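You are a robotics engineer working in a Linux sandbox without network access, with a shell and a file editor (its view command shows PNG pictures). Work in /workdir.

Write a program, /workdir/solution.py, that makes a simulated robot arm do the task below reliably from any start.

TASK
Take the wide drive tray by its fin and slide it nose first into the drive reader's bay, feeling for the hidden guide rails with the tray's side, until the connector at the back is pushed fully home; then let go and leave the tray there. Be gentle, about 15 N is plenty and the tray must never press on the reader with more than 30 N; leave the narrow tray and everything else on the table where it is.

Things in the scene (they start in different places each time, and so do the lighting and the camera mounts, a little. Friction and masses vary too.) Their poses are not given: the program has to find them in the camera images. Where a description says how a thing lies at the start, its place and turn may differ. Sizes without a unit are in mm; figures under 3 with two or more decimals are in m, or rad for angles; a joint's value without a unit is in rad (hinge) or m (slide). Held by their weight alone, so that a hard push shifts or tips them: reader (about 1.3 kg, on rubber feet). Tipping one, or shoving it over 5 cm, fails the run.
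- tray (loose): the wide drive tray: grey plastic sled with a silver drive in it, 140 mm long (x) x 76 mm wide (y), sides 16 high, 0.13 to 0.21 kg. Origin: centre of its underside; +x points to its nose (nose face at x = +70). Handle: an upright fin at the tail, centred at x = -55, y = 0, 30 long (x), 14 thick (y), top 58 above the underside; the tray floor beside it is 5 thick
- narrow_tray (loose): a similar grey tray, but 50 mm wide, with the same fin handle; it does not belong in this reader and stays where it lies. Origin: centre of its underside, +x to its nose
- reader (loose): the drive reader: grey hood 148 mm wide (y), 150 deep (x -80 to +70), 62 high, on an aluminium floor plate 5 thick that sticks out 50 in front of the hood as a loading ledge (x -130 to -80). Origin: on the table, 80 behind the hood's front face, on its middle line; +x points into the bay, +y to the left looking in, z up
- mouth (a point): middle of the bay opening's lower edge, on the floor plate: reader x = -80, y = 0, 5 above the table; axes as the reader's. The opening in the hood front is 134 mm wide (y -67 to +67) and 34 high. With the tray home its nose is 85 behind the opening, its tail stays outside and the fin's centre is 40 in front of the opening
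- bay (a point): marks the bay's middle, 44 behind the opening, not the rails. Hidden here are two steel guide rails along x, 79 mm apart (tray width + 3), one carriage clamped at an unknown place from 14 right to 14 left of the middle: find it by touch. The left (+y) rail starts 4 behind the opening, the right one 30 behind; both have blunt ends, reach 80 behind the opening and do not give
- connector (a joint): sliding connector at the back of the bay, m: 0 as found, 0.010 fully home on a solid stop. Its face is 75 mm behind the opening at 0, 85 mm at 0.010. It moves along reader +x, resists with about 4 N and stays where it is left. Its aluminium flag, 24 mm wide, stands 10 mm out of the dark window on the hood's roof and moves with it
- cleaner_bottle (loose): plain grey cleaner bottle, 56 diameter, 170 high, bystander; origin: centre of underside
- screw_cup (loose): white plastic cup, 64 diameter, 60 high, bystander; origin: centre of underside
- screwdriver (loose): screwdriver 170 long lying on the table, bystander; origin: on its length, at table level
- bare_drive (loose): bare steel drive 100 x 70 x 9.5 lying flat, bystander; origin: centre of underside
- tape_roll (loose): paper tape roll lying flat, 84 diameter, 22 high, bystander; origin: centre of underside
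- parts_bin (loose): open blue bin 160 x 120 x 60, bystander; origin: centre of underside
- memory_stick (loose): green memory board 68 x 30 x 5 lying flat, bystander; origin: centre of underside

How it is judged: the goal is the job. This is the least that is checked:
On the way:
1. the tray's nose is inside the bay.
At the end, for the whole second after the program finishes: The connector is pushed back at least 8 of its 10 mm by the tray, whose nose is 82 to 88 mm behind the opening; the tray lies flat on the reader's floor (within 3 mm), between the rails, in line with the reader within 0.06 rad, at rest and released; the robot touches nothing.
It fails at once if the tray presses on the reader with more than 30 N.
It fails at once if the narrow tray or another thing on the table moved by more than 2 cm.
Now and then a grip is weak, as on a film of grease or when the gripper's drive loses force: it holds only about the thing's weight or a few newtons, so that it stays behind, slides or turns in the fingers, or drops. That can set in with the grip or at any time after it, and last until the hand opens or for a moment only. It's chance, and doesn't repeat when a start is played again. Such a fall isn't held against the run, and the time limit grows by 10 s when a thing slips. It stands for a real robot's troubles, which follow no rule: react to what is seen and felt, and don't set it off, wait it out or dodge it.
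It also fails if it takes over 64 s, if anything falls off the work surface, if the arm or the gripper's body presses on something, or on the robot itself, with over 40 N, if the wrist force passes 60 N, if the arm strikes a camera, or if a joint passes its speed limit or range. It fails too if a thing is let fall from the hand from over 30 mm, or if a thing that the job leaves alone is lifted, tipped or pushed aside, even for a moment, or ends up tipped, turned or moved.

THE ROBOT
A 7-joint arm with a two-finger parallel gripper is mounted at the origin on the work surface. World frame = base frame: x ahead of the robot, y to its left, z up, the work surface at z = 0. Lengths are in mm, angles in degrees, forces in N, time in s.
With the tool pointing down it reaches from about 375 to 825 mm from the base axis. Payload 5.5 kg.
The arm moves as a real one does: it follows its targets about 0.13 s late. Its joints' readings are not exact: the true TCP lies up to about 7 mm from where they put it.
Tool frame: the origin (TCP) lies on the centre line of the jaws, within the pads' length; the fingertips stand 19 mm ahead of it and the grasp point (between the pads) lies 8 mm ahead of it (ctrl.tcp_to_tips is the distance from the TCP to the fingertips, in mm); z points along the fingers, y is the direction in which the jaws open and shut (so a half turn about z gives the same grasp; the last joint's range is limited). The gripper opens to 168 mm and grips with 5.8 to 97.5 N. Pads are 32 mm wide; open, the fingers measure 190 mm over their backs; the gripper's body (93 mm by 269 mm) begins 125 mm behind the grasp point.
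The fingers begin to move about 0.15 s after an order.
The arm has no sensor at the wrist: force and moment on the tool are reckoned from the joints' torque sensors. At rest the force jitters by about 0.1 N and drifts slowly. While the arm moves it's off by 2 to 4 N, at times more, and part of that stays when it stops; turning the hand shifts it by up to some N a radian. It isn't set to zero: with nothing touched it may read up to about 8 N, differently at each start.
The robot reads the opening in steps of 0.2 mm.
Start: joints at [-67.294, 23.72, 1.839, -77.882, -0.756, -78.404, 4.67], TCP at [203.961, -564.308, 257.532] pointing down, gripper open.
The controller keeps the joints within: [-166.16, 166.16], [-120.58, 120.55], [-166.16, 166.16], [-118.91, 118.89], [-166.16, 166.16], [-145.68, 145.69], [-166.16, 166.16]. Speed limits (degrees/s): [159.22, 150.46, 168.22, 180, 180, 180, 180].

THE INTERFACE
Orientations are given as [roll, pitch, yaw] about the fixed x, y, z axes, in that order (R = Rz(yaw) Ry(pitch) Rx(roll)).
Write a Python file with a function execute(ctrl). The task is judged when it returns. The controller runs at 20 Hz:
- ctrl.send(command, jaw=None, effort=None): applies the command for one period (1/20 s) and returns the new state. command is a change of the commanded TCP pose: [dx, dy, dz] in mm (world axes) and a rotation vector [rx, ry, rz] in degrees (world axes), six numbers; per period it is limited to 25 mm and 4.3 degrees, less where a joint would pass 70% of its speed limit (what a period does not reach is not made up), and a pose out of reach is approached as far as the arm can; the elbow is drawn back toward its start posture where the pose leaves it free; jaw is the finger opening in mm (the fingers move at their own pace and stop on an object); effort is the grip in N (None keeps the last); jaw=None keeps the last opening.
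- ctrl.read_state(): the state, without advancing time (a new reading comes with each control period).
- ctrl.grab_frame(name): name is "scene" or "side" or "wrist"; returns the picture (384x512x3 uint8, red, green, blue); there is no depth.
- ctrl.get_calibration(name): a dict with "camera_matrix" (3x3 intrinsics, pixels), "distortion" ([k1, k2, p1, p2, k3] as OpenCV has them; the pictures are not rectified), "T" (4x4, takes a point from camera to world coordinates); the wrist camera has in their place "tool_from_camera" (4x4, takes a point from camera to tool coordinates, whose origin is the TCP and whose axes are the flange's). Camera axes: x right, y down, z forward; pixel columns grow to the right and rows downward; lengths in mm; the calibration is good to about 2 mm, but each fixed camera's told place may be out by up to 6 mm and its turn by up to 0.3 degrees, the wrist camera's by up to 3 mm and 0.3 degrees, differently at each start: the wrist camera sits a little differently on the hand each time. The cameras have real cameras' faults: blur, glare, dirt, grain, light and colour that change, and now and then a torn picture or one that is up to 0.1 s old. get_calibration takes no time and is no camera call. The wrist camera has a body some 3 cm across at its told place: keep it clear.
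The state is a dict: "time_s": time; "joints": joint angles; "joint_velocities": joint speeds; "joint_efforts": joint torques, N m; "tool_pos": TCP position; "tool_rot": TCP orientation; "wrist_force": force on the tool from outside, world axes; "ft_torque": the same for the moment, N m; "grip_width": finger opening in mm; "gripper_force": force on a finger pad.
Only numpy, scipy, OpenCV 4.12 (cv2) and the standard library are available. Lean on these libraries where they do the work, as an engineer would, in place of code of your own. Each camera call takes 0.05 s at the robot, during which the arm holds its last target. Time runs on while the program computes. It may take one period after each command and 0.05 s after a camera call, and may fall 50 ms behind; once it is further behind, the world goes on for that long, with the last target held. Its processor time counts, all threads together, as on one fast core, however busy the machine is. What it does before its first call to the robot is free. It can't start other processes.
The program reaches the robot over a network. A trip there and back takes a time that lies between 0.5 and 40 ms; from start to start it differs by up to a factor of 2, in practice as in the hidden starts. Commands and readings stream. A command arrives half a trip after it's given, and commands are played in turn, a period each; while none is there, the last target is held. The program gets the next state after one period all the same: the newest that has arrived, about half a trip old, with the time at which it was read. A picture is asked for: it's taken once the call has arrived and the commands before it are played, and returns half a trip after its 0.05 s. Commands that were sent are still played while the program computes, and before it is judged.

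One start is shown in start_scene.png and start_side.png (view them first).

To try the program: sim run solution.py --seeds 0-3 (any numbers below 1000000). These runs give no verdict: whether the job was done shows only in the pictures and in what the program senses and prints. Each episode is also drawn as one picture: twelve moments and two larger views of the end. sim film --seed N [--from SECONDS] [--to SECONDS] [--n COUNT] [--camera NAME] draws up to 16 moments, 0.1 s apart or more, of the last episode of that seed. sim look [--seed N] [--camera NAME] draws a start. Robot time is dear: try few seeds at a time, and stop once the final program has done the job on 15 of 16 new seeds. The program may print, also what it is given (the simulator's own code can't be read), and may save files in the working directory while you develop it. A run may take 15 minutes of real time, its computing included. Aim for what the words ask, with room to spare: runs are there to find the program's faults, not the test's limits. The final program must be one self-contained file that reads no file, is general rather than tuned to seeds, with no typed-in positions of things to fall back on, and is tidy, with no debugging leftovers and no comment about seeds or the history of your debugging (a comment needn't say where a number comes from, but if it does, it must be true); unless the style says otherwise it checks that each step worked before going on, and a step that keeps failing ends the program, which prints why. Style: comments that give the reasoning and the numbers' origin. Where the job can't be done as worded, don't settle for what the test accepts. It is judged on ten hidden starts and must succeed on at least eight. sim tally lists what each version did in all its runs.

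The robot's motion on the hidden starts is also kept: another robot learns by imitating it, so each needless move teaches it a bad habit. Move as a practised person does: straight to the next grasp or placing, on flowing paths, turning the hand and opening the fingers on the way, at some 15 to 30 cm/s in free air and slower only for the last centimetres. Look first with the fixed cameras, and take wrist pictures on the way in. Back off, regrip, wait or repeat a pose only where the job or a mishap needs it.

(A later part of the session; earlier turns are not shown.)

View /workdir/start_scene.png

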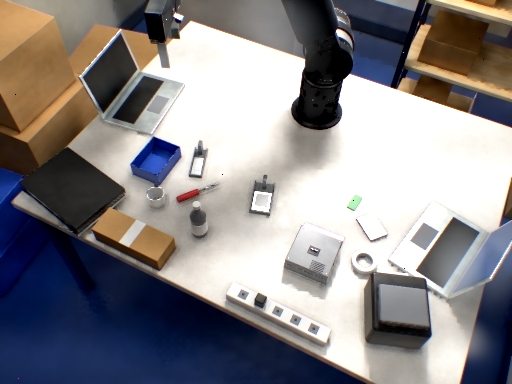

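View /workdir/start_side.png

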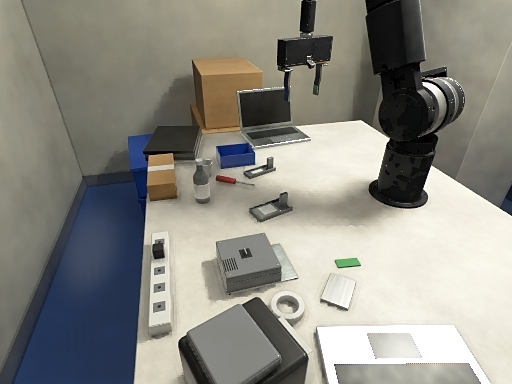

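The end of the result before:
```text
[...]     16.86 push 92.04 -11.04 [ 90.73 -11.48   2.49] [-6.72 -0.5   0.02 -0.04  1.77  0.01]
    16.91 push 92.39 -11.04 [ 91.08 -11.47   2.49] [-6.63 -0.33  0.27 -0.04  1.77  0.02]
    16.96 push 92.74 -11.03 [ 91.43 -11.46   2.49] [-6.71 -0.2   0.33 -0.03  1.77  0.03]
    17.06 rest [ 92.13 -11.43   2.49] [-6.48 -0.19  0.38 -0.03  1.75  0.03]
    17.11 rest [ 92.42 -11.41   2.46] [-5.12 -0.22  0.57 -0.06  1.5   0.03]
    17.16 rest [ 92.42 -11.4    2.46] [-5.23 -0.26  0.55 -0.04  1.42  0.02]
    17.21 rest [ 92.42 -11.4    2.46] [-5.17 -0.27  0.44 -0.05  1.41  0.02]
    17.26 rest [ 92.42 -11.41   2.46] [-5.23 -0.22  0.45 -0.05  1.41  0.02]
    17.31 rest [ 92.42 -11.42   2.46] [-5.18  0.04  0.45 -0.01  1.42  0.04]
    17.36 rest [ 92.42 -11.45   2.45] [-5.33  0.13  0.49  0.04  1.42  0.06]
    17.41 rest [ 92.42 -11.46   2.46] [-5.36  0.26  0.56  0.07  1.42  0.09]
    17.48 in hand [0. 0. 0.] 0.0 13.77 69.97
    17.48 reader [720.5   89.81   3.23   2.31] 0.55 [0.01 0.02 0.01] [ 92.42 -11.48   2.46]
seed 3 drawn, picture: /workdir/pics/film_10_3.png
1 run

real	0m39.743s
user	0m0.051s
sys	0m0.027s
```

View /workdir/pics/film_10_3.png

```bash
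cd /workdir; cat > dev/wp.py <<'E'
import pickle,cv2,numpy as np,sys
ev=pickle.load(open(f'data/r{sys.argv[1]}.pkl','rb'))
ims=[];t=0
for k,n,r in ev:
    if k in('send','state'): t=r['time_s']
    if k=='pic' and n=='wrist':
        im=r[:280,86:440,::-1].copy(); cv2.putText(im,'%d %.2f'%(len(ims),t),(2,272),0,.5,(0,255,255)); ims.append(im)
if len(sys.argv)>2: ims=[cv2.resize(ims[int(i)],None,fx=2,fy=2,interpolation=cv2.INTER_CUBIC) for i in sys.argv[2:]]; c=3 if len(ims)>4 else 2
else: c=5
ims+=[ims[0]*0]*(-len(ims)%c)
cv2.imwrite('pics/w.png',np.vstack([np.hstack(ims[i:i+c]) for i in range(0,len(ims),c)]))
E
python dev/wp.py 3
```

View /workdir/pics/w.png

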